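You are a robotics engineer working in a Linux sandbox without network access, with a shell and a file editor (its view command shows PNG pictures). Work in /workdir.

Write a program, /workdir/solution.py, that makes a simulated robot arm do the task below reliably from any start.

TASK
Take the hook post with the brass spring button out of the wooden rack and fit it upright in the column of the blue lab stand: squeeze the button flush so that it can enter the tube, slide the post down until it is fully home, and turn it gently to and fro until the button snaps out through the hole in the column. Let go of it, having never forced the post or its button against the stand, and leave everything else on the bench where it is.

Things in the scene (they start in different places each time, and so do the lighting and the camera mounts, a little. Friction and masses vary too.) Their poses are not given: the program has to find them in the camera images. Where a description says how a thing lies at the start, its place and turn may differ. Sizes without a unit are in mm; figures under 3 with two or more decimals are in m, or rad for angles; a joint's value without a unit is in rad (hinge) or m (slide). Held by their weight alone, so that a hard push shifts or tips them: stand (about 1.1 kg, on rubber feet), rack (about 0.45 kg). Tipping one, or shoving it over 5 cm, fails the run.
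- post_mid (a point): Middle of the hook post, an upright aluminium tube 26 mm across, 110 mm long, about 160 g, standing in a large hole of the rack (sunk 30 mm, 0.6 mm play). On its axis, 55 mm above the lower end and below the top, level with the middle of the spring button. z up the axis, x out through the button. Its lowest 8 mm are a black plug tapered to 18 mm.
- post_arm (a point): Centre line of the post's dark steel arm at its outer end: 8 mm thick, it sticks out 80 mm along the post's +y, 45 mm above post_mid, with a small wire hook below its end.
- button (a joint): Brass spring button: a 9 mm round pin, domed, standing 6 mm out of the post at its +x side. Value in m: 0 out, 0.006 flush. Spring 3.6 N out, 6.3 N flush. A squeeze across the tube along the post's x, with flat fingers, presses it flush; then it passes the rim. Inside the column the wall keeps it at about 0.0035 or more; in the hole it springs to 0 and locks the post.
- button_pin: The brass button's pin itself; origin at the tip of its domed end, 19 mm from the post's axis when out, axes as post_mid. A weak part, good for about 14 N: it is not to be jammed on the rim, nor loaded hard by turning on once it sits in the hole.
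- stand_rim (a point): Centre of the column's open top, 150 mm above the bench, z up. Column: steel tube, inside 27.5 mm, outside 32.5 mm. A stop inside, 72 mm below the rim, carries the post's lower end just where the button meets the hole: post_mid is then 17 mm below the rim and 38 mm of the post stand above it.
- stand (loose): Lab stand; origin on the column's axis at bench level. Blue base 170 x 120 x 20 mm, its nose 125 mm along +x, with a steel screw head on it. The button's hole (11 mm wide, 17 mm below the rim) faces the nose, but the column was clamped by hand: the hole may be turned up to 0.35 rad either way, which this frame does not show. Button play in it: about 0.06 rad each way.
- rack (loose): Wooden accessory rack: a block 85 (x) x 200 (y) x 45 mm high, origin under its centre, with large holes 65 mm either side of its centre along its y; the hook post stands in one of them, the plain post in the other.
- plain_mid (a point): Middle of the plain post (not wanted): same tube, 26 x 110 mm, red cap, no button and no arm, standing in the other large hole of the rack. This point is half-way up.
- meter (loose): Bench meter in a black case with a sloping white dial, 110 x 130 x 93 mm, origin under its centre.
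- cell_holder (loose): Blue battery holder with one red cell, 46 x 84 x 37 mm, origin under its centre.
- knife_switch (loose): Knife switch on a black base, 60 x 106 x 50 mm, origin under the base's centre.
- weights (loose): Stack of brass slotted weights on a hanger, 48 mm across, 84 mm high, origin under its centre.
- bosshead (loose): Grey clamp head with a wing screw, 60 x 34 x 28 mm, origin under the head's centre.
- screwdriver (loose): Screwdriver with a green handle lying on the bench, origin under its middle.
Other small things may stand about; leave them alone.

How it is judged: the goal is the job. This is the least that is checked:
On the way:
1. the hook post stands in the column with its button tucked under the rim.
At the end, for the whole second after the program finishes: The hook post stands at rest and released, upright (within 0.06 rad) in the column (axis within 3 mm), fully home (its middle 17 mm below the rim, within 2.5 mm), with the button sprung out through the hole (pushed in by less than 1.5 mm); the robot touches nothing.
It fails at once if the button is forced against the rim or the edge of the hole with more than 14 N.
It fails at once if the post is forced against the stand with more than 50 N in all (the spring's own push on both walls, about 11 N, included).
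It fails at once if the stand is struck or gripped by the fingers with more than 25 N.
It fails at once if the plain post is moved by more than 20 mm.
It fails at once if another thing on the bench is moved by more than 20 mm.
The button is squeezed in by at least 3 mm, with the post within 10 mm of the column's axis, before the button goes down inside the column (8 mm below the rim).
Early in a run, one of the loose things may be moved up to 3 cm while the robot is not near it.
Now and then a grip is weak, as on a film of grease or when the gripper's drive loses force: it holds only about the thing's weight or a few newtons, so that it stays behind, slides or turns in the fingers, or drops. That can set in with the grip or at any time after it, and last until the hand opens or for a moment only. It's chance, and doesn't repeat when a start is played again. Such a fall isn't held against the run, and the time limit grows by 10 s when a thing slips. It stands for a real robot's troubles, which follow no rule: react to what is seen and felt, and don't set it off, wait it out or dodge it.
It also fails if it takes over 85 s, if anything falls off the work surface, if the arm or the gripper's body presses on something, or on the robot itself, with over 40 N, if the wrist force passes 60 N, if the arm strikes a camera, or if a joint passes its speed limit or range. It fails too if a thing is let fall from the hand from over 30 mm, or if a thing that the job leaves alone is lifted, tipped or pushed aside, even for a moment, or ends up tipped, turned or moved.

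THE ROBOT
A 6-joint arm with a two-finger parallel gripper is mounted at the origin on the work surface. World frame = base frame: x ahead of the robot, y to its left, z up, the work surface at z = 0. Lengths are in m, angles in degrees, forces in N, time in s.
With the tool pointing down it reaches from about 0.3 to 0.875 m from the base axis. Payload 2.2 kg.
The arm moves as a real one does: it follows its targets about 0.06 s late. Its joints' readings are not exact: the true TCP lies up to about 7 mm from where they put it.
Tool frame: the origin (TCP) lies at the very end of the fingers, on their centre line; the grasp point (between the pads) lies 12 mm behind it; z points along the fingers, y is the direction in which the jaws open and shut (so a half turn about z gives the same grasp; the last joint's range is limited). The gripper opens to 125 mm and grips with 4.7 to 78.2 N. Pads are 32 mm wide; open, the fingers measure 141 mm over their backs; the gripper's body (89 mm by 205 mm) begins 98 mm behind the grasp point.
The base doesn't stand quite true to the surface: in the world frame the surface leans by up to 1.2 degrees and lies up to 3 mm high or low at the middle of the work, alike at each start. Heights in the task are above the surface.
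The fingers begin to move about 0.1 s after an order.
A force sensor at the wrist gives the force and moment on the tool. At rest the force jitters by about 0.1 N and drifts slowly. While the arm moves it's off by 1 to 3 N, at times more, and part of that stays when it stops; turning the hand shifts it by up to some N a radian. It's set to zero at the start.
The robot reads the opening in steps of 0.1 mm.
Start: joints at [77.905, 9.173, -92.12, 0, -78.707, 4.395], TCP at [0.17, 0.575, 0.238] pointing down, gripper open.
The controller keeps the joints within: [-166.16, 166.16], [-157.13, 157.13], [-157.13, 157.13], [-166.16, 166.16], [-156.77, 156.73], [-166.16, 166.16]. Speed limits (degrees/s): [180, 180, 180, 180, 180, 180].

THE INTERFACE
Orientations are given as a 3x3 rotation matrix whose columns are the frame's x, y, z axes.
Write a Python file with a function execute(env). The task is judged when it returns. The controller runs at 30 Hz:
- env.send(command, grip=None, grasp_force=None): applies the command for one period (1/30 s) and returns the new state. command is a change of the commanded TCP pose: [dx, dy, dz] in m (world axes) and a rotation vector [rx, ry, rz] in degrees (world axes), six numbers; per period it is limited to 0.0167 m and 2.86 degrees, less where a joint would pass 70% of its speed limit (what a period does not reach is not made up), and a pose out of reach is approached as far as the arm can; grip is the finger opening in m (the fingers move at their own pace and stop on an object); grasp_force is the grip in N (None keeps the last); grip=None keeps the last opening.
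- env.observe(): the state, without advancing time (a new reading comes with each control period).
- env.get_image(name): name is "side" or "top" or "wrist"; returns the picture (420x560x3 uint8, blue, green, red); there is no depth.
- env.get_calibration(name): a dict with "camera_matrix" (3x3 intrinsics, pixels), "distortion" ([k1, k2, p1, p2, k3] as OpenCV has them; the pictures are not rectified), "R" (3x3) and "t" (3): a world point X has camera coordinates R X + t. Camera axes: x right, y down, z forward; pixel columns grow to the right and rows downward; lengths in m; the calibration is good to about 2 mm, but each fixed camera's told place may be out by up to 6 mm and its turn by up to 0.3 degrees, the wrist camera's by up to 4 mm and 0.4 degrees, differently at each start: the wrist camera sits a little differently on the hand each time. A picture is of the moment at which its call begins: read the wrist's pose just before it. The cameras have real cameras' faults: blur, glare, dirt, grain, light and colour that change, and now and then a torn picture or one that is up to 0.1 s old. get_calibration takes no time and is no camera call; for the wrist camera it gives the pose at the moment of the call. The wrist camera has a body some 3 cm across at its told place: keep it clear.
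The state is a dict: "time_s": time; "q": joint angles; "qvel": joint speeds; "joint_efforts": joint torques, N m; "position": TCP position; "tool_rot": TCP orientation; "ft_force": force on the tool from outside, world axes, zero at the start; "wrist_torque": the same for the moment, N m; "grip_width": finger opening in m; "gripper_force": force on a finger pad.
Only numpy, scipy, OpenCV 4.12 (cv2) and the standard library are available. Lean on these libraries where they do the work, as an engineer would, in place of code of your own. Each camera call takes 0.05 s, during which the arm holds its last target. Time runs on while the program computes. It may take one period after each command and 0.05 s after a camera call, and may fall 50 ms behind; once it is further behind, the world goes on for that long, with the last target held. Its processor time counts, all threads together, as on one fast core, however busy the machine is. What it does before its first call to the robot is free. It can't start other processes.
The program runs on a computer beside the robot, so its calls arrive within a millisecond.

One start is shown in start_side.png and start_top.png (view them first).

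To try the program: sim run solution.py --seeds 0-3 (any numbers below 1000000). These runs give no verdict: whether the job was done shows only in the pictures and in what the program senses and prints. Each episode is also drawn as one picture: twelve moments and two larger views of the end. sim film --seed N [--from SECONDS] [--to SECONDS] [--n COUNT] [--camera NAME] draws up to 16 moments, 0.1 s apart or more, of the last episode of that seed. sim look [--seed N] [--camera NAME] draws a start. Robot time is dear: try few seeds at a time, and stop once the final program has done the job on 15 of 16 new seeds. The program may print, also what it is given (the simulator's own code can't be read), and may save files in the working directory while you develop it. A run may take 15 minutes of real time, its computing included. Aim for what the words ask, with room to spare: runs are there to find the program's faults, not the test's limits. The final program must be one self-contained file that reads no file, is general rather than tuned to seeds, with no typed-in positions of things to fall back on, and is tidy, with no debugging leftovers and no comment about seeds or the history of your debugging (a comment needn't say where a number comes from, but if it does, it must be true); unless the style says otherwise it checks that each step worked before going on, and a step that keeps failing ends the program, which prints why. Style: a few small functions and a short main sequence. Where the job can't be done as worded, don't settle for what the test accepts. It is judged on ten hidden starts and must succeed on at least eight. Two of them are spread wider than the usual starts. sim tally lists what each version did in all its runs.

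View /workdir/start_side.png

View /workdir/start_top.png

```bash
cd /workdir; ls -la; sim --help; sim run --help; sim look --help; sim film --help; nproc; python3 -V
```

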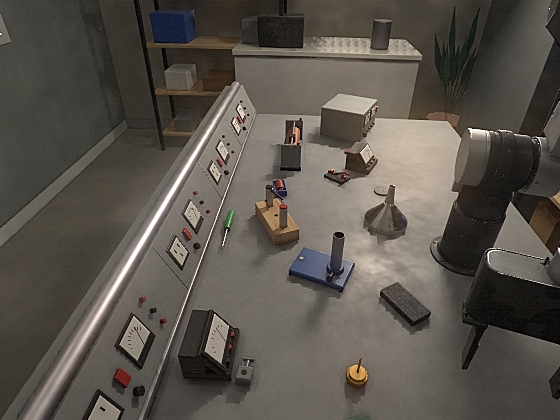

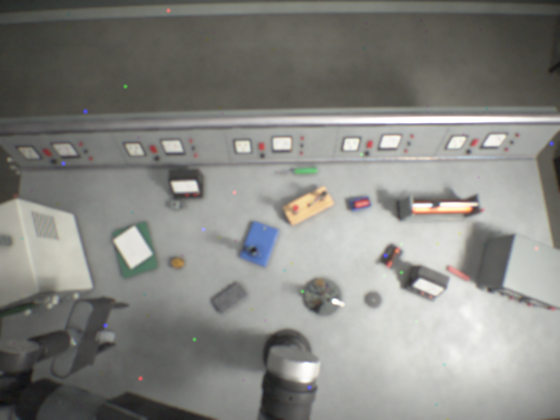

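```text
total 616
drwxr-xr-x  3 agent agent   4096 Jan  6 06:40 .
drwxr-xr-x 23 root  root    4096 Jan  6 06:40 ..
drwxr-xr-x  2 agent agent   4096 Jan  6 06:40 pics
-rw-r--r--  1 agent agent 359543 Jan  1  1970 start_side.png
-rw-r--r--  1 agent agent 254045 Jan  1  1970 start_top.png
usage: sim [-h] {run,look,film,tally} ...

positional arguments:
  {run,look,film,tally}

options:
  -h, --help            show this help message and exit
usage: sim run [-h] [--seeds SEEDS] [--film] program

positional arguments:
  program

options:
  -h, --help     show this help message and exit
  --seeds SEEDS
  --film
usage: sim look [-h] [--seed SEED] [--camera CAMERA]

options:
  -h, --help       show this help message and exit
  --seed SEED
  --camera CAMERA
usage: sim film [-h] [--seed SEED] [--from START] [--to STOP] [--n N]
                [--camera CAMERA]

options:
  -h, --help       show this help message and exit
  --seed SEED
  --from START
  --to STOP
  --n N
  --camera CAMERA
4
Python 3.13.15
```

```bash
cd /workdir; sim tally; for s in 0 1 2 3 4 5; do sim look --seed $s; done; sim look --seed 0 --camera wrist; ls -la . pics; python3 -c "import matplotlib" ; python3 -c "import scipy,cv2;print(scipy.__version__,cv2.__version__)"
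```

```text
no runs yet
picture: /workdir/pics/look_1.png
picture: /workdir/pics/look_2.png
picture: /workdir/pics/look_3.png
picture: /workdir/pics/look_4.png
picture: /workdir/pics/look_5.png
picture: /workdir/pics/look_6.png
picture: /workdir/pics/look_7.png
.:
total 616
drwxr-xr-x  3 agent agent   4096 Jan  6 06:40 .
drwxr-xr-x 23 root  root    4096 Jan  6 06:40 ..
drwxr-xr-x  2 agent agent   4096 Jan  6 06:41 pics
-rw-r--r--  1 agent agent 359543 Jan  1  1970 start_side.png
-rw-r--r--  1 agent agent 254045 Jan  1  1970 start_top.png

pics:
total 2612
drwxr-xr-x 2 agent agent   4096 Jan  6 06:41 .
drwxr-xr-x 3 agent agent   4096 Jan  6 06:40 ..
-rw-r--r-- 1 agent agent 342054 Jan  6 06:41 look_1.png
-rw-r--r-- 1 agent agent 346071 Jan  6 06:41 look_2.png
-rw-r--r-- 1 agent agent 337784 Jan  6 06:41 look_3.png
-rw-r--r-- 1 agent agent 366694 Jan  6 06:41 look_4.png
-rw-r--r-- 1 agent agent 492461 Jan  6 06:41 look_5.png
-rw-r--r-- 1 agent agent 426206 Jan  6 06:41 look_6.png
-rw-r--r-- 1 agent agent 336340 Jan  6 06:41 look_7.png
1.16.1 4.12.0
Traceback (most recent call last):
  File "<string>", line 1, in <module>
    import matplotlib
ModuleNotFoundError: No module named 'matplotlib'
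```

```bash
cd /workdir; for s in 0 1 2 3 4 5; do sim look --seed $s --camera top; done; python3 -c "
import cv2,numpy as np
def m(ids,o):
    I=[cv2.imread(f'pics/look_{i}.png') for i in ids]
    print([i.shape for i in I])
    cv2.imwrite(o,np.vstack([np.hstack(I[:3]),np.hstack(I[3:])]))
m(range(1,7),'a.png');m(range(8,14),'b.png')
"
```

View /workdir/a.png

View /workdir/b.png

View /workdir/pics/look_7.png

```text
picture: /workdir/pics/look_8.png
picture: /workdir/pics/look_9.png
picture: /workdir/pics/look_10.png
picture: /workdir/pics/look_11.png
picture: /workdir/pics/look_12.png
picture: /workdir/pics/look_13.png
[(420, 560, 3), (420, 560, 3), (420, 560, 3), (420, 560, 3), (420, 560, 3), (420, 560, 3)]
[(420, 560, 3), (420, 560, 3), (420, 560, 3), (420, 560, 3), (420, 560, 3), (420, 560, 3)]
```

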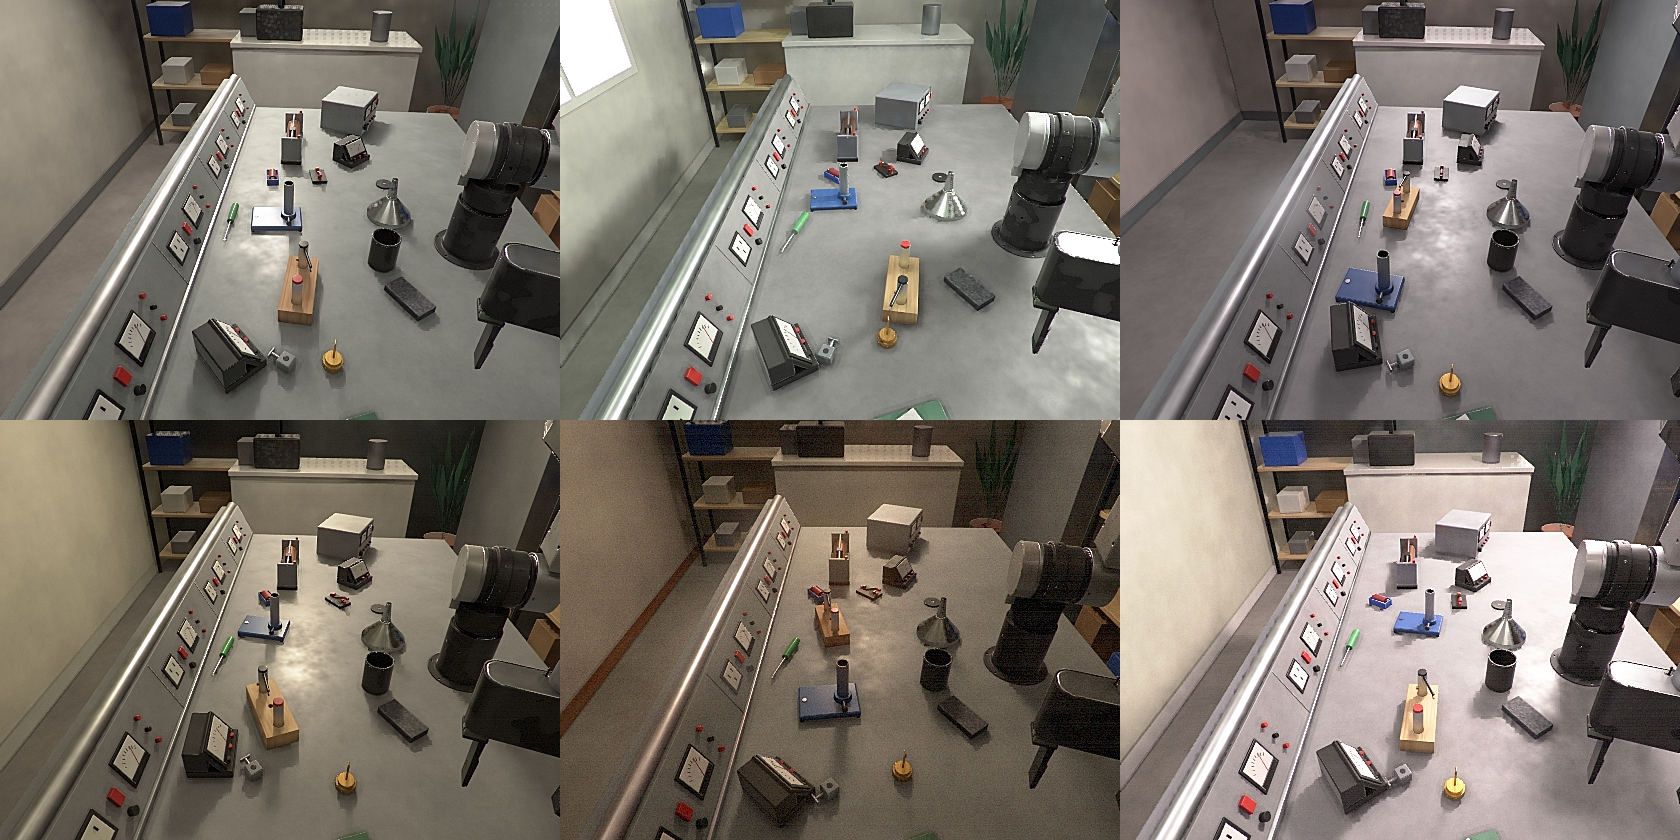

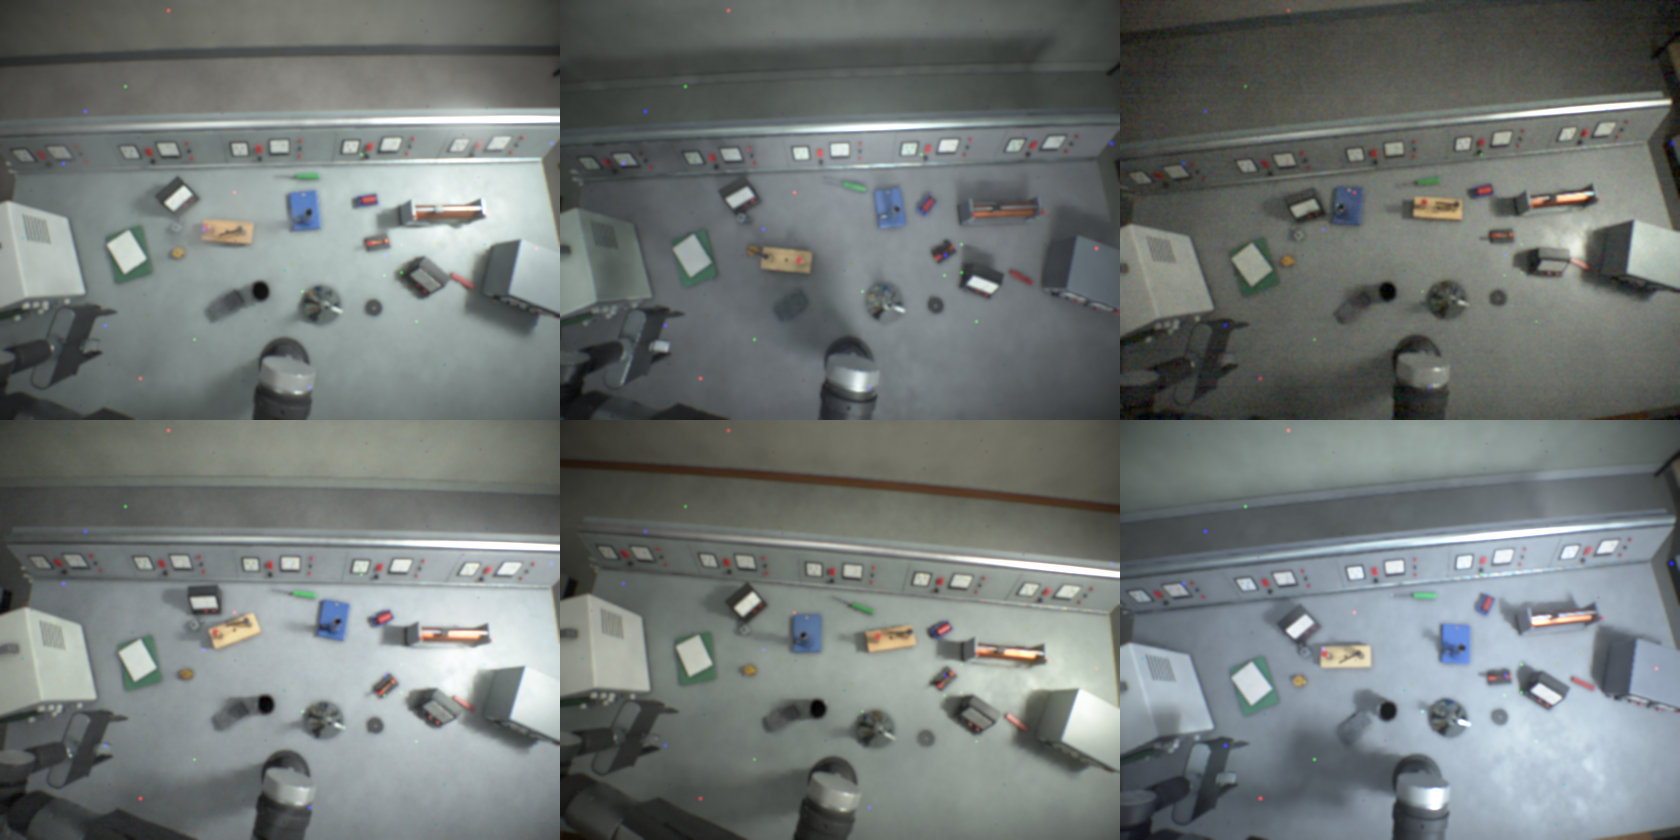

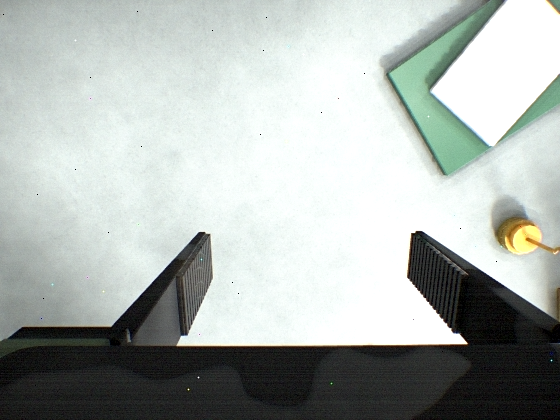

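```bash
cd /workdir; mkdir -p data; cat > probe1.py <<'E'
import numpy as np, cv2, pickle, time
from scipy.spatial.transform import Rotation as Ro
np.set_printoptions(precision=4,suppress=True)
def execute(env):
    s=env.observe()
    for k,v in s.items(): print(k,v)
    rec=[]
    def snap(n):
        s=env.observe(); c=env.get_calibration(n); rec.append((n,s,c,env.get_image(n)))
    for n in ('top','side','wrist'):
        c=env.get_calibration(n); print(n,c,'pos',-np.array(c['R']).T@c['t']); snap(n)
    R=np.array(s['tool_rot']);p=np.array(s['position'])
    print('cam in tool',R.T@(-np.array(c['R']).T@c['t']-p), R.T@np.array(c['R']).T)
    cur=[p.copy(),R.copy()]
    def move(p1,R1,T,grip=None):
        p0,R0=cur; rv=Ro.from_matrix(R1@R0.T).as_rotvec(degrees=True); n=int(T*30); a=0
        for i in range(1,n+1):
            u=i/n;b=u*u*(3-2*u)
            s=env.send(np.r_[(p1-p0)*(b-a),rv*(b-a)],grip=grip);a=b
        for i in range(8): s=env.send(np.zeros(6))
        cur[:]=[p1,R1]; print(s['time_s'],s['position']-p1,s['q'],s['ft_force'],s['grip_width'])
    sg=np.sign(R[0,1]); R1=np.array([[0,sg,0],[sg,0,0],[0,0,-1.]])
    for y in (0.15,0.0,-0.15):
        move(np.array([0.56,y,0.28]),R1,1.8 if y>0.1 else 0.8); snap('wrist')
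    for g in (0.06,0.026,0.0):
        move(cur[0],R1,0.5,g); snap('wrist')
    pickle.dump(rec,open('data/p1_%d.pkl'%int(time.time()*10%1e6),'wb'))
E
sim run probe1.py --seeds 0; ls data pics
```

```text
seed 0: ran (8.25 s)
  peaks (forces smoothed over 0.04 s; joint_speed as a share of its limit): {'wrist_N': 2.66, 'joint_speed': 0.37}
  printed:
    time_s 0.0
    q [ 77.9164   9.1741 -92.1253   0.1522 -78.7075   4.3945]
    qvel [ 0.0816 -0.0534 -0.0765 -0.0224 -0.1564 -0.0256]
    joint_efforts [ -0.5212 -44.3539  33.9325  -1.9743  -0.0028   0.0011]
    position [0.1691 0.5755 0.2383]
    tool_rot [[ 0.2841  0.9588 -0.0026]
     [ 0.9588 -0.2841  0.0004]
     [-0.0003 -0.0026 -1.    ]]
    ft_force [0. 0. 0.]
    wrist_torque [-0.0001 -0.0011  0.0007]
    gripper_force 0.0
    grip_width 0.12500799999999998
    top {'camera_matrix': array([[293. ,   0. , 283. ],
           [  0. , 293. , 217.5],
           [  0. ,   0. ,   1. ]]), 'distortion': array([-0.0303,  0.    ,  0.    ,  0.    ,  0.    ]), 'R': array([[-0.0262, -0.9995, -0.0165],
           [-0.9817,  0.0289, -0.1883],
           [ 0.1887,  0.0112, -0.982 ]]), 't': array([0.0064, 0.5754, 1.1426])} pos [ 0.3495 -0.023   1.2305]
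    side {'camera_matrix': array([[377.475 ,   0.    , 287.9408],
           [  0.    , 377.0667, 210.025 ],
           [  0.    ,   0.    ,   1.    ]]), 'distortion': array([-0.0546,  0.0641,  0.0003, -0.    , -0.0207]), 'R': array([[-0.9981, -0.0534,  0.0296],
           [-0.0555,  0.5901, -0.8054],
           [ 0.0256, -0.8055, -0.592 ]]), 't': array([0.5618, 0.1219, 1.1862])} pos [0.5372 0.9136 0.7837]
    wrist {'camera_matrix': array([[342.44  ,   0.    , 282.3263],
           [  0.    , 342.0463, 209.6225],
           [  0.    ,   0.    ,   1.    ]]), 'distortion': array([-0.0546,  0.0603,  0.0001,  0.0009, -0.0196]), 'R': array([[ 0.9589, -0.2838, -0.0008],
           [-0.2753, -0.9309,  0.24  ],
           [-0.0688, -0.2299, -0.9708]]), 't': array([0.0181, 0.5507, 0.5918])} pos [0.175  0.6539 0.4423]
    cam in tool [ 0.0768 -0.0172 -0.204 ] [[ 0.0004 -0.9708 -0.2397]
     [ 1.     -0.      0.0018]
     [-0.0018 -0.2397  0.9708]]
    2.2167 [ 0.0007 -0.0003  0.0005] [ 19.4958   5.2873 -91.8945  -0.0024 -82.6461 -70.5069] [-0.5716  0.3112 -0.3657] 0.12500799999999998
    3.3333 [ 0.0011 -0.0005  0.0005] [  4.6675   2.5859 -94.7311  -0.0262 -82.5357 -85.3504] [-0.2048  0.3802 -0.2118] 0.12500799999999998
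    4.45 [ 0.0008 -0.0001 -0.0005] [ -10.4793    5.4178  -91.857     0.0555  -82.6363 -100.5068] [-0.1266  0.5249 -0.494 ] 0.12500799999999998
    5.2667 [0.0012 0.0001 0.0002] [ -10.4518    5.3992  -91.7963    0.048   -82.6582 -100.5064] [-0.0736 -0.0431 -0.0085] 0.060008
    6.0833 [0.0012 0.0001 0.0002] [ -10.4522    5.3971  -91.7984    0.0483  -82.6589 -100.5064] [-0.1624  0.0863 -0.1492] 0.026
    6.9 [0.0012 0.0001 0.0002] [ -10.4523    5.3973  -91.7986    0.0484  -82.6589 -100.5064] [-0.2722 -0.039   0.017 ] 0.000416
seed 0 drawn, picture: /workdir/pics/film_1_0.png
1 run
data:
p1_177578.pkl

pics:
film_1_0.png
look_1.png
look_10.png
look_11.png
look_12.png
look_13.png
look_2.png
look_3.png
look_4.png
look_5.png
look_6.png
look_7.png
look_8.png
look_9.png
```

```bash
cd /workdir; python3 -c "
import pickle,glob,cv2,numpy as np
r=pickle.load(open(glob.glob('data/p1*')[0],'rb'))
I=[x[3] for x in r[3:]]
cv2.imwrite('a.png',np.vstack([np.hstack(I[:3]),np.hstack(I[3:])]))
"
```

View /workdir/a.png

View /workdir/pics/film_1_0.png

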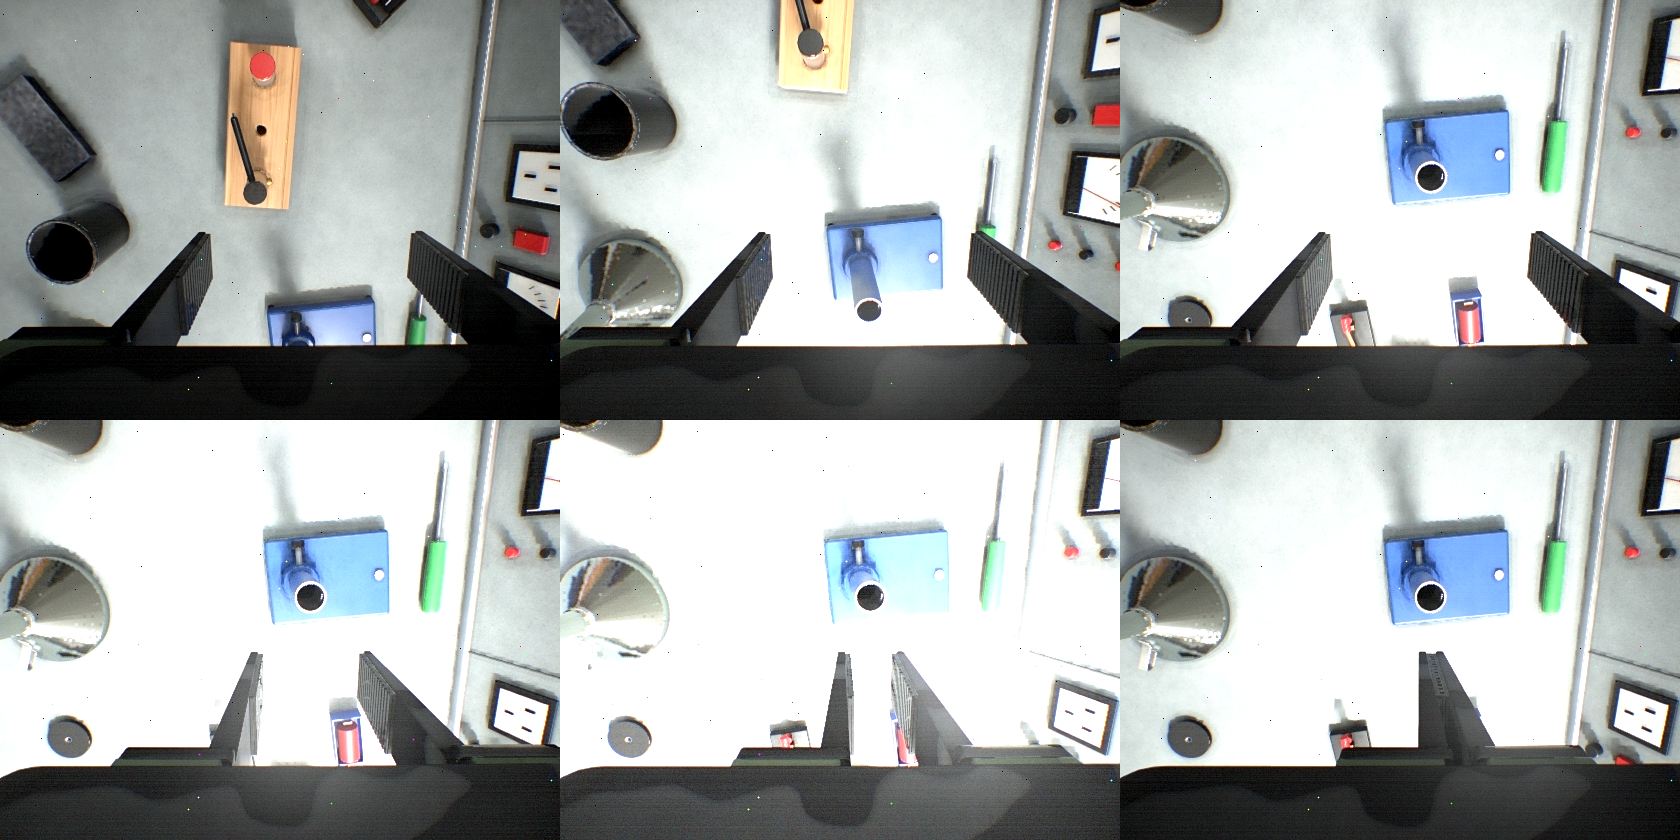

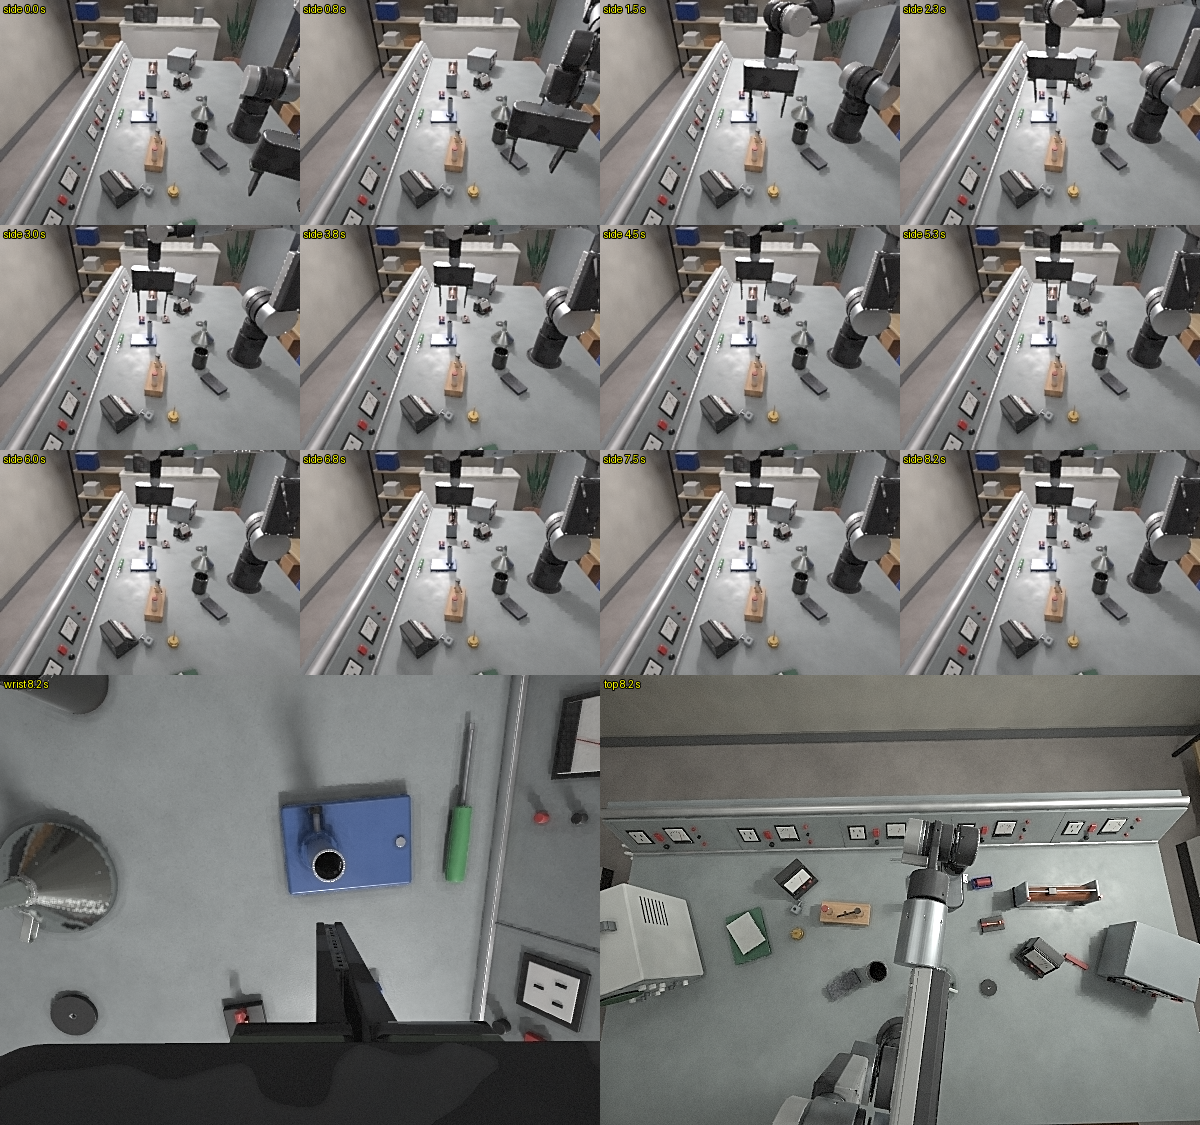

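```bash
cd /workdir; cat > vis.py <<'E'
import numpy as np, cv2
def plane_view(shot, centre, half, res):
    image, cal = shot
    R, t = np.array(cal["R"]), np.array(cal["t"])
    corner = np.asarray(centre) - [half, half, 0]
    H = np.column_stack([R[:, 0]*res, R[:, 1]*res, R @ corner + t])
    n = int(round(2*half/res))+1
    mx, my = cv2.initUndistortRectifyMap(np.array(cal["camera_matrix"]), np.array(cal["distortion"]), np.linalg.inv(H), np.eye(3), (n, n), cv2.CV_32FC1)
    return cv2.remap(image, mx, my, cv2.INTER_LINEAR, borderMode=cv2.BORDER_REPLICATE).astype(np.float32)
def warmth(view):
    v = np.log(view+12)
    w = v[...,2]-v[...,0]
    return w-np.median(w)
def find_block(score, res, size, angles):
    n = int(np.hypot(*size)/2/res)+6
    gy,gx = np.mgrid[-n:n+1,-n:n+1]*res
    best=(-9,)
    for a in angles:
        u = gx*np.cos(a)+gy*np.sin(a); v=-gx*np.sin(a)+gy*np.cos(a)
        d = np.maximum(abs(u)-size[0]/2, abs(v)-size[1]/2)
        inner = np.clip(0.5-d/res,0,1); ring=np.clip(0.5-(d-0.016)/res,0,1)-inner
        k=(inner/inner.sum()-ring/ring.sum()).astype(np.float32)
        _,m,_,loc=cv2.minMaxLoc(cv2.filter2D(score,-1,k))
        if m>best[0]: best=(m,loc,a)
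    return best
E
python3 -c "
from vis import *
import pickle,glob,time
r=pickle.load(open(glob.glob('data/p1*')[0],'rb'))
out=[]
for f in ['pics/look_%d.png'%i for i in range(8,14)]+['start_top.png']:
    im=cv2.imread(f); v=plane_view((im,r[0][2]),[0.6,0,0.03],0.42,0.005)
    w=warmth(v); t=time.time()
    a=find_block(np.clip(-w/0.4,0,1),0.005,(0.17,0.12),np.radians(np.arange(-90,90,10)))
    b=find_block(np.clip(w/0.3,0,1),0.005,(0.085,0.2),np.radians(np.arange(-90,90,10)))
    print(a,b,time.time()-t)
    out.append(np.vstack([v,np.dstack([np.clip(128+w*150,0,255)]*3)]))
cv2.imwrite('a.png',cv2.resize(np.hstack(out),None,fx=1.5,fy=1.5))
I=[cv2.resize((255*(x[3][200:360,150:480]/255.)**0.5).astype('uint8'),None,fx=3,fy=3,interpolation=cv2.INTER_CUBIC) for x in (r[5],r[7])]
cv2.imwrite('b.png',np.vstack(I))
"
```

View /workdir/a.png

View /workdir/b.png

```text
(0.7392578721046448, (86, 64), np.float64(0.17453292519943295)) (0.5700917840003967, (70, 128), np.float64(-0.17453292519943295)) 0.08823680877685547
(0.7262261509895325, (88, 43), np.float64(0.17453292519943295)) (0.6056020259857178, (46, 129), np.float64(-0.17453292519943295)) 0.07639002799987793
(0.6792765855789185, (92, 128), np.float64(0.0)) (0.5900560021400452, (87, 53), np.float64(-0.17453292519943295)) 0.07741522789001465
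(0.778645932674408, (94, 40), np.float64(-0.17453292519943295)) (0.5250873565673828, (88, 124), np.float64(0.3490658503988659)) 0.07978487014770508
(0.760947585105896, (85, 112), np.float64(0.0)) (0.6661456823348999, (78, 43), np.float64(0.17453292519943295)) 0.08585429191589355
(0.7771852016448975, (74, 39), np.float64(0.0)) (0.5580655932426453, (66, 130), np.float64(0.0)) 0.07991981506347656
(0.8069644570350647, (59, 103), np.float64(-0.3490658503988659)) (0.597769021987915, (90, 62), np.float64(0.5235987755982988)) 0.07849907875061035
[ WARN:0@0.700] global loadsave.cpp:1063 imwrite_ Unsupported depth image for selected encoder is fallbacked to CV_8U.
```

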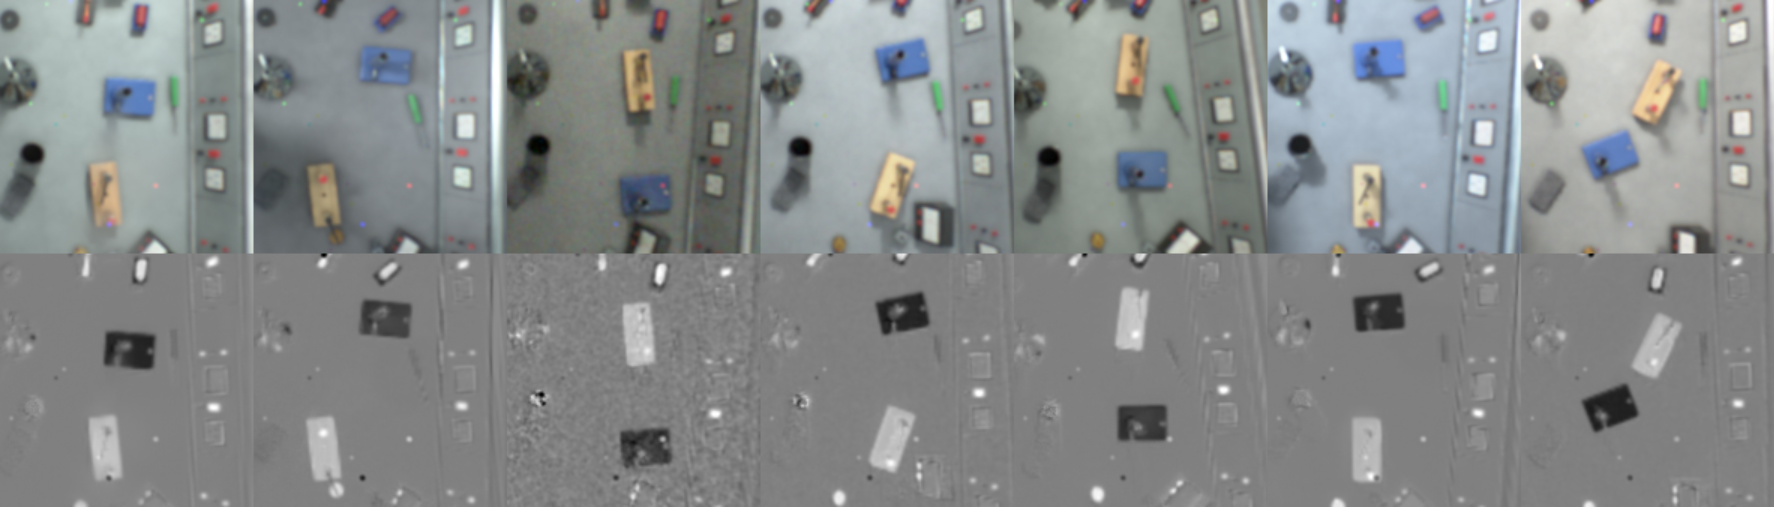

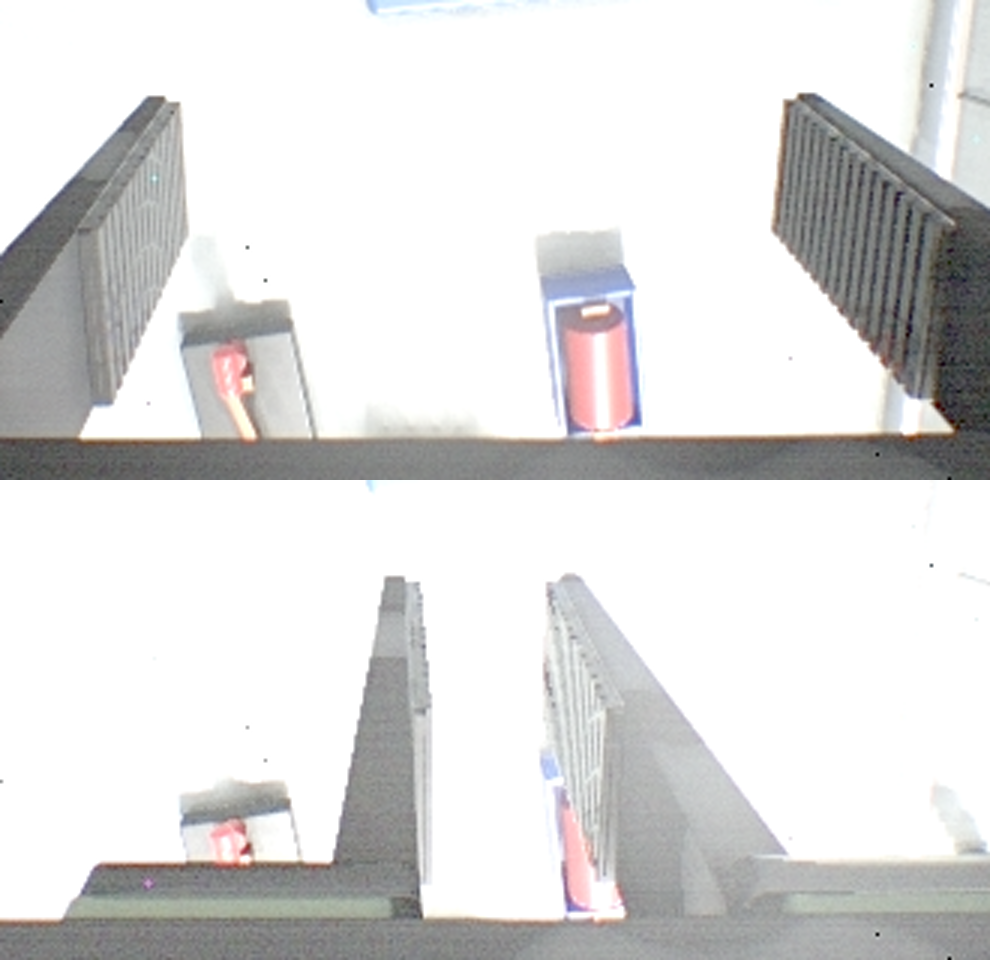

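```bash
cd /workdir; cat > core.py <<'E'
import cv2
import numpy as np
from scipy.ndimage import gaussian_filter1d, map_coordinates
from scipy.optimize import least_squares
from scipy.spatial.transform import Rotation

cv2.setNumThreads(1)
DT = 1 / 30
UP = np.array([0.0, 0.0, 1.0])

class Failure(Exception):
    pass

def heading(angle):
    return np.array([np.cos(angle), np.sin(angle), 0.0])

def hand(yaw):
    return np.column_stack([heading(yaw + np.pi / 2), heading(yaw), -UP])

class View:
    def __init__(self, shot, centre, half, res):
        image, cal = shot
        R, t = np.array(cal["R"]), np.array(cal["t"])
        self.res, self.corner = res, np.asarray(centre) - [half, half, 0]
        H = np.column_stack([R[:, 0] * res, R[:, 1] * res, R @ self.corner + t])
        n = round(2 * half / res) + 1
        maps = cv2.initUndistortRectifyMap(np.array(cal["camera_matrix"]), np.array(cal["distortion"]),
                                           np.linalg.inv(H), np.eye(3), (n, n), cv2.CV_32FC1)
        self.bgr = cv2.remap(image.astype(np.float32), *maps, cv2.INTER_LINEAR, borderMode=cv2.BORDER_REPLICATE)
        self.light = np.log(self.bgr.max(axis=2) + 20)
        warmth = np.log((self.bgr[..., 2] + 12) / (self.bgr[..., 0] + 12))
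        self.warmth = warmth - np.median(warmth)
    def point(self, pixel):
        return self.corner + np.array([pixel[0], pixel[1], 0]) * self.res
    def sample(self, layer, points):
        pixels = (points[..., :2] - self.corner[:2]) / self.res
        return map_coordinates(layer, [pixels[..., 1], pixels[..., 0]], order=1, mode="nearest")
    def grid(self, reach):
        n = int(reach / self.res) + 1
        y, x = np.mgrid[-n:n + 1, -n:n + 1] * self.res
        return x, y
    def band(self, layer, distance, low, high):
        k = np.clip(0.5 + np.minimum(distance - low, high - distance) / self.res, 0, 1)
        return cv2.filter2D(layer, -1, (k / k.sum()).astype(np.float32))
    def peak(self, score):
        _, value, _, pixel = cv2.minMaxLoc(score)
        return value, self.point(pixel)

def find_block(view, layer, size, angles):
    x, y = view.grid(np.hypot(*size) / 2 + 0.02)
    found = []
    for a in angles:
        d = np.maximum(abs(x * np.cos(a) + y * np.sin(a)) - size[0] / 2, abs(y * np.cos(a) - x * np.sin(a)) - size[1] / 2)
        found.append((*view.peak(view.band(layer, d, -1, 0) - view.band(layer, d, 0, 0.016)), a))
    return max(found, key=lambda f: f[0])

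def find_disc(shot, guess, radius, reach):
    view = View(shot, guess, reach + 0.02, 0.001)
    r = np.hypot(*view.grid(0.02))
    return view.peak(view.band(view.light, r, radius+0.0005, radius + 0.003) - view.band(view.light, r, -1, radius - 0.001))

def fit_circle(shot, guess, radius):
    view = View(shot, guess, 0.022, 0.00025)
    angles = np.linspace(0, 2 * np.pi, 72, endpoint=False)
    rays = np.column_stack([np.cos(angles), np.sin(angles)])
    radii = radius + np.arange(-0.003, 0.003, 0.0001)
    profile = view.sample(view.light, guess[:2] + rays[:, None] * radii[:, None])
    slope = gaussian_filter1d(profile, 4, axis=1, order=1, mode='nearest')
    edge = (rays * radii[slope.argmax(axis=1), None]) * 1000
    miss = lambda c: np.linalg.norm(edge - c[:2], axis=1) - c[2]
    c = least_squares(miss, [0, 0, radius * 1000], loss="cauchy", f_scale=0.2).x
    return np.mean(abs(miss(c)) < 0.4), guess + np.r_[c[:2], 0] / 1000, c[2], edge

def find_arm(shot, top):
    centre = top - 0.010 * UP
    view = View(shot, centre, 0.09, 0.001)
    angles = np.radians(np.arange(0, 360, 0.5))
    along = np.column_stack([np.cos(angles), np.sin(angles)])[:, None]
    across = along[..., ::-1] * [-1, 1]
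    line = centre[:2] + along * np.linspace(0.022, 0.076, 28)[:, None]
    at = lambda d: view.sample(view.light, line + d * across)
    score = (np.minimum(at(-0.0062), at(0.0062)) - (at(-0.0025) + at(0)+ at(0.0025)) / 3).mean(axis=1)
    score = gaussian_filter1d(score, 2, mode="wrap")
    return score.max(), (angles[score.argmax()] + np.pi / 2) % (2 * np.pi) - np.pi

class Robot:
    def __init__(self, env):
        self.env, self.state = env, env.observe()
    @property
    def pos(self): return np.array(self.state["position"])
    @property
    def rot(self): return np.array(self.state["tool_rot"])
    def step(self, shift=(0, 0, 0), turn=(0, 0, 0), **grip):
        self.state = self.env.send(np.r_[shift, np.degrees(turn)], **grip)
    def wait(self, seconds, **grip):
        for _ in range(round(seconds / DT)): self.step(**grip)
    def move(self, target, rot=None, speed=0.3, settle=0.2, **grip):
        shift = target - self.pos
        turn = np.zeros(3) if rot is None else Rotation.from_matrix(rot @ self.rot.T).as_rotvec()
        far = np.linalg.norm(shift)
        n = int(max(1.5 * far / speed, 1.5 * np.linalg.norm(turn) / 1.35, 2.2 * np.sqrt(far), 0.1) / DT) + 1
        u = np.linspace(0, 1, n + 1)
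        for part in np.diff(u * u * (3 - 2 * u)):
            self.step(shift * part, turn * part, **grip)
        self.wait(settle)
    def shot(self, name="wrist"):
        cal = self.env.get_calibration(name)
        return np.median([self.env.get_image(name) for _ in range(3)], axis=0), cal
    def wrench(self, n=5):
        w=[]
        for _ in range(n):
            self.step(); w.append(np.r_[self.state['ft_force'],self.state['wrist_torque']])
        return np.mean(w,axis=0)
    def touch(self, depth, speed=0.006, force=2.0):
        f0=self.wrench()[2]
        for _ in range(int(depth/speed/DT)):
            self.step(-UP*speed*DT)
            if self.state['ft_force'][2]-f0>force: return self.pos[2]
E
cat > t1.py <<'E'
from core import *
import pickle,glob,time
r=pickle.load(open(glob.glob('data/p1*')[0],'rb'))
sh=lambda i:(r[i][3],r[i][2])
v=View(sh(0),[0.6,0,0.03],0.42,0.005); A=np.radians(np.arange(-90,90,10))
st=find_block(v,np.clip(-v.warmth/0.4,0,1),(0.17,0.12),A); ra=find_block(v,np.clip(v.warmth/0.3,0,1),(0.085,0.2),A);print(st,ra)
for i in (3,4):
  for s in (-1,1):
    g=ra[1]+s*0.065*heading(ra[2]+np.pi/2); g[2]=0.125
    d=find_disc(sh(i),g,0.013,0.03); print(d,fit_circle(sh(i),d[1],0.013)[:3],find_arm(sh(i),d[1]))
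for i in (4,5,6,7,8):
    g=st[1]-0.04*heading(st[2]);g[2]=0.15
    d=find_disc(sh(i),g,0.01375,0.03); print(d,fit_circle(sh(i),d[1],0.01375)[:3])
E
python3 t1.py
```

```text
(0.7399629354476929, array([ 0.61, -0.1 ,  0.03]), np.float64(0.17453292519943295)) (0.5692059993743896, array([0.53, 0.22, 0.03]), np.float64(-0.17453292519943295))
(0.8482246398925781, array([0.51471287, 0.1569875 , 0.125     ])) (np.float64(0.75), array([0.51489753, 0.15669788, 0.125     ]), np.float64(12.544187484762702)) (np.float32(0.8298779), np.float64(0.2705260340591211))
(0.26154518127441406, array([0.54628713, 0.3130125 , 0.125     ])) (np.float64(0.2916666666666667), array([0.54599198, 0.31459331, 0.125     ]), np.float64(12.286419070611647)) (np.float32(0.020183142), np.float64(1.5358897417550104))
(0.664787769317627, array([0.51271287, 0.1559875 , 0.125     ])) (np.float64(0.7916666666666666), array([0.51307848, 0.15547915, 0.125     ]), np.float64(12.575019243107864)) (np.float32(0.46891305), np.float64(-0.13089969389957457))
(0.29607200622558594, array([0.52428713, 0.2350125 , 0.125     ])) (np.float64(0.5), array([0.52324471, 0.23503495, 0.125     ]), np.float64(10.900884143979441)) (np.float32(0.899302), np.float64(0.061086523819801286))
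(0.8347797393798828, array([ 0.57360769, -0.11994593,  0.15      ])) (np.float64(0.7638888888888888), array([ 0.57367365, -0.11995391,  0.15      ]), np.float64(12.497464716442092))
(1.3956832885742188, array([ 0.57260769, -0.12294593,  0.15      ])) (np.float64(0.875), array([ 0.5721337 , -0.12264982,  0.15      ]), np.float64(12.88939281275829))
(1.19508695602417, array([ 0.57260769, -0.12294593,  0.15      ])) (np.float64(0.8472222222222222), array([ 0.57217841, -0.12268236,  0.15      ]), np.float64(12.84481172798085))
(1.070420742034912, array([ 0.57160769, -0.12294593,  0.15      ])) (np.float64(0.8472222222222222), array([ 0.57213213, -0.12271934,  0.15      ]), np.float64(12.690753488958425))
(1.583087682723999, array([ 0.57260769, -0.12294593,  0.15      ])) (np.float64(0.8611111111111112), array([ 0.57224299, -0.12262157,  0.15      ]), np.float64(12.884138783457947))
```

```bash
cd /workdir; cat > logwrap.py <<'E'

_inner = execute
def execute(env):
    import pickle, time, traceback
    np.set_printoptions(precision=4, suppress=True)
    class P:
        def __init__(s): s.S=[]; s.I=[]; s.last=None
        def send(s,c,grip=None,grasp_force=None):
            st=env.send(c,grip=grip,grasp_force=grasp_force); s.S.append(dict(st,cmd=np.array(c),grip=grip,gf=grasp_force)); s.last=st; return st
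        def observe(s): s.last=env.observe(); return s.last
        def get_calibration(s,n): return env.get_calibration(n)
        def get_image(s,n):
            st=env.observe(); c=env.get_calibration(n); im=env.get_image(n); s.I.append((n,st,c,im)); return im
    p=P()
    try: _inner(p)
    except Exception: print(traceback.format_exc())
    finally:
        f='data/r_%d.pkl'%int(time.time()*10%1e7); pickle.dump((p.S,p.I),open(f,'wb')); print('log',f)
E
cat > main2.py <<'E'
def execute(env):
    rb=Robot(env); T=lambda:round(rb.state['time_s'],2)
    v=View(rb.shot('top'),[0.6,0,0.03],0.42,0.005); A=np.radians(np.arange(-90,90,10))
    st=find_block(v,np.clip(-v.warmth/0.4,0,1),(0.17,0.12),A); ra=find_block(v,np.clip(v.warmth/0.3,0,1),(0.085,0.2),A)
    print(st,ra)
    rb.move(np.r_[ra[1][:2]+[0,-0.07],0.24],hand(0),grip=0.08)
    sh=rb.shot(); c=[]
    for s in (-1,1):
        g=ra[1]+s*0.065*heading(ra[2]+np.pi/2); g[2]=0.125
        c.append(find_disc(sh,g,0.013,0.03))
    top=max(c,key=lambda d:d[0])[1]; sc,yaw=find_arm(sh,top); print(c,sc,yaw)
    def looks(p,rad,yaw):
        out=[]
        for y in (yaw-1.05,yaw+0.0):
            rb.move(p+0.02*UP,hand(y)); sh=rb.shot()
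            d=find_disc(sh,p,rad,0.012); f=fit_circle(sh,d[1],rad); print(T(),y,d[0],f[:3],find_arm(sh,f[1]),rb.pos); out.append((rb.rot[:2,:2],f[1][:2]))
        e=np.linalg.solve(out[0][0]-out[1][0],out[0][1]-out[1][1]); q=np.r_[out[1][1]-out[1][0]@e,p[2]]; print('e',e,q); return q
    top=looks(top,0.013,yaw)
    rb.move(top+0.012*UP,hand(yaw),grip=0.006,settle=0.5)
    z=rb.touch(0.025); print(T(),'top',z); top[2]=z; rb.wait(0.3)
    rb.move(top+0.1*UP,grip=0.08)
    g=st[1]-0.04*heading(st[2]);g[2]=0.15
    rb.move(g+[0,-0.04,0.075],hand(st[2])); rim=find_disc(rb.shot(),g,0.01375,0.03)[1]
    rim=looks(rim,0.01375,st[2])
    rb.move(rim+0.012*UP,hand(st[2]),grip=0.024,settle=0.5)
    z=rb.touch(0.025); print(T(),'rim',z); rim[2]=z; rb.wait(0.3)
    rb.move(rim+0.04*UP,grip=0.06)
    rb.move(top+0.065*UP,hand(yaw)); rb.move(top+0.02*UP); rb.shot(); rb.move(top-0.055*UP,speed=0.1); rb.move(top-0.055*UP); rb.shot()
    print(T(),'close',rb.wrench()); rb.wait(1.0,grip=0.0,grasp_force=25); print(rb.wrench(),rb.state['grip_width']); rb.shot()
    rb.move(rb.pos+0.045*UP,speed=0.05); print(T(),rb.wrench(),rb.state['grip_width']); rb.shot()
    rb.move(np.r_[top[:2],rim[2]+0.07]); rb.move(rim+0.07*UP+0.04*heading(st[2]),hand(st[2])); rb.shot(); rb.move(rim+0.06*UP); rb.shot(); rb.shot('side')
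    f0=rb.wrench(); print(T(),'insert',f0)
    while rb.pos[2]>rim[2]-0.003:
        rb.step(-UP*DT*(0.015 if rb.pos[2]>rim[2]+0.01 else 0.005))
        f=rb.state['ft_force']-f0[:3]
        if f[2]>4 or np.hypot(*f[:2])>8: break
    print(T(),rb.pos-rim,rb.wrench()-f0); rb.shot()
    rb.wait(0.7,grip=0.06); rb.shot(); rb.move(rim+0.07*UP); rb.shot(); rb.move(rim+0.062*UP,grip=0.006,settle=0.5)
    z=rb.touch(0.03,force=1.5); print(T(),'post top',z-rim[2])
    if z-rim[2]<0.058:
        rb.move(rb.pos+0.003*UP); z=rb.touch(0.03,force=9); print(T(),'home',z-rim[2])
    rb.move(rim+0.06*UP); rb.wait(0.4,grip=0.05); rb.shot(); rb.move(rim+0.008*UP,speed=0.1); rb.wait(1,grip=0,grasp_force=8); rb.shot()
    f0=rb.wrench(); print(T(),'turn'); a=0
    for s in (1,-1,1):
        while s*a<0.45:
            rb.step(turn=UP*s*0.15*DT); a+=s*0.15*DT
            if -s*(rb.state['wrist_torque'][2]-f0[5])>0.11: break
        print(T(),a,rb.wrench()-f0); rb.shot()
    rb.wait(0.5,grip=0.06); rb.move(rim+0.06*UP); rb.shot(); rb.move(rim+0.06*UP+0.02*heading(st[2]),hand(st[2]-1.57)); rb.shot()
E
cat core.py main2.py logwrap.py > probe2.py; sim run probe2.py --seeds 1
```

```text
seed 1: ran (66.32 s, 0.22 s of it while the program computed)
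  peaks (forces smoothed over 0.04 s; joint_speed as a share of its limit): {'wrist_N': 9.32, 'joint_speed': 0.49}
  printed:
    (0.7051622867584229, array([ 0.61 , -0.195,  0.03 ]), np.float64(0.0)) (0.5483303070068359, array([0.41 , 0.245, 0.03 ]), np.float64(-0.17453292519943295))
    [(0.21951675415039062, array([0.3487, 0.182 , 0.125 ])), (0.6986179351806641, array([0.4153, 0.3   , 0.125 ]))] 0.33240208 -0.3839724354387526
    4.83 -1.4339724354387526 0.5742130279541016 (np.float64(0.7361111111111112), array([0.4181, 0.3045, 0.125 ]), np.float64(12.559357541902862)) (np.float32(0.3104748), np.float64(-0.39269908169872414)) [0.415  0.3004 0.144 ]
    6.35 -0.3839724354387526 0.7016339302062988 (np.float64(0.7222222222222222), array([0.4168, 0.3013, 0.125 ]), np.float64(12.405576085008816)) (np.float32(0.38474268), np.float64(-0.4014257279586957)) [0.4156 0.301  0.1457]
    e [-0.0018 -0.003 ] [0.4202 0.3018 0.125 ]
    9.43 top 0.12570421627234216
    15.15 -1.05 1.9547111988067627 (np.float64(1.0), array([ 0.6065, -0.2142,  0.15  ]), np.float64(12.837220177922534)) (np.float32(-0.0015421022), np.float64(2.600540585471551)) [ 0.603  -0.2185  0.1704]
    16.7 0.0 1.8349018096923828 (np.float64(0.9861111111111112), array([ 0.6039, -0.2168,  0.15  ]), np.float64(12.823566877123183)) (np.float32(0.11855888), np.float64(0.08726646259971638)) [ 0.6037 -0.2178  0.1703]
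    e [ 0.0009 -0.0036] [ 0.6075 -0.2177  0.15  ]
    21.45 rim 0.14019533185481903
    27.87 close [ 0.281   0.0595  0.1861 -0.0007 -0.0135 -0.0016]
    [-0.2332 -0.0369  1.4589  0.0322  0.1552 -0.0016] 0.025584
    31.07 [ 0.2131 -0.0021 -1.748   0.0028  0.0073 -0.0083] 0.025584
    36.63 insert [ 0.1939  0.1773 -1.4888  0.0271  0.0005 -0.0041]
    42.1 [ 0.0004  0.     -0.0002] [-1.373   2.3413  6.4615  0.7116  0.4713 -0.0031]
    49.05 post top 0.038257328888024966
    50.45 home 0.03809173774209226
    53.82 turn
    54.85 0.15500000000000005 [ 1.0244 -1.4374 -1.0958 -0.3482 -0.2275 -0.134 ]
    57.93 -0.2600000000000002 [ 1.9494  1.3087  0.2812  0.3484 -0.5258  0.1346]
    60.98 0.15000000000000005 [ 1.8173 -1.0544 -0.7721 -0.2372 -0.4715 -0.1352]
    log data/r_2180173.pkl
seed 1 drawn, picture: /workdir/pics/film_2_1.png
1 run
```

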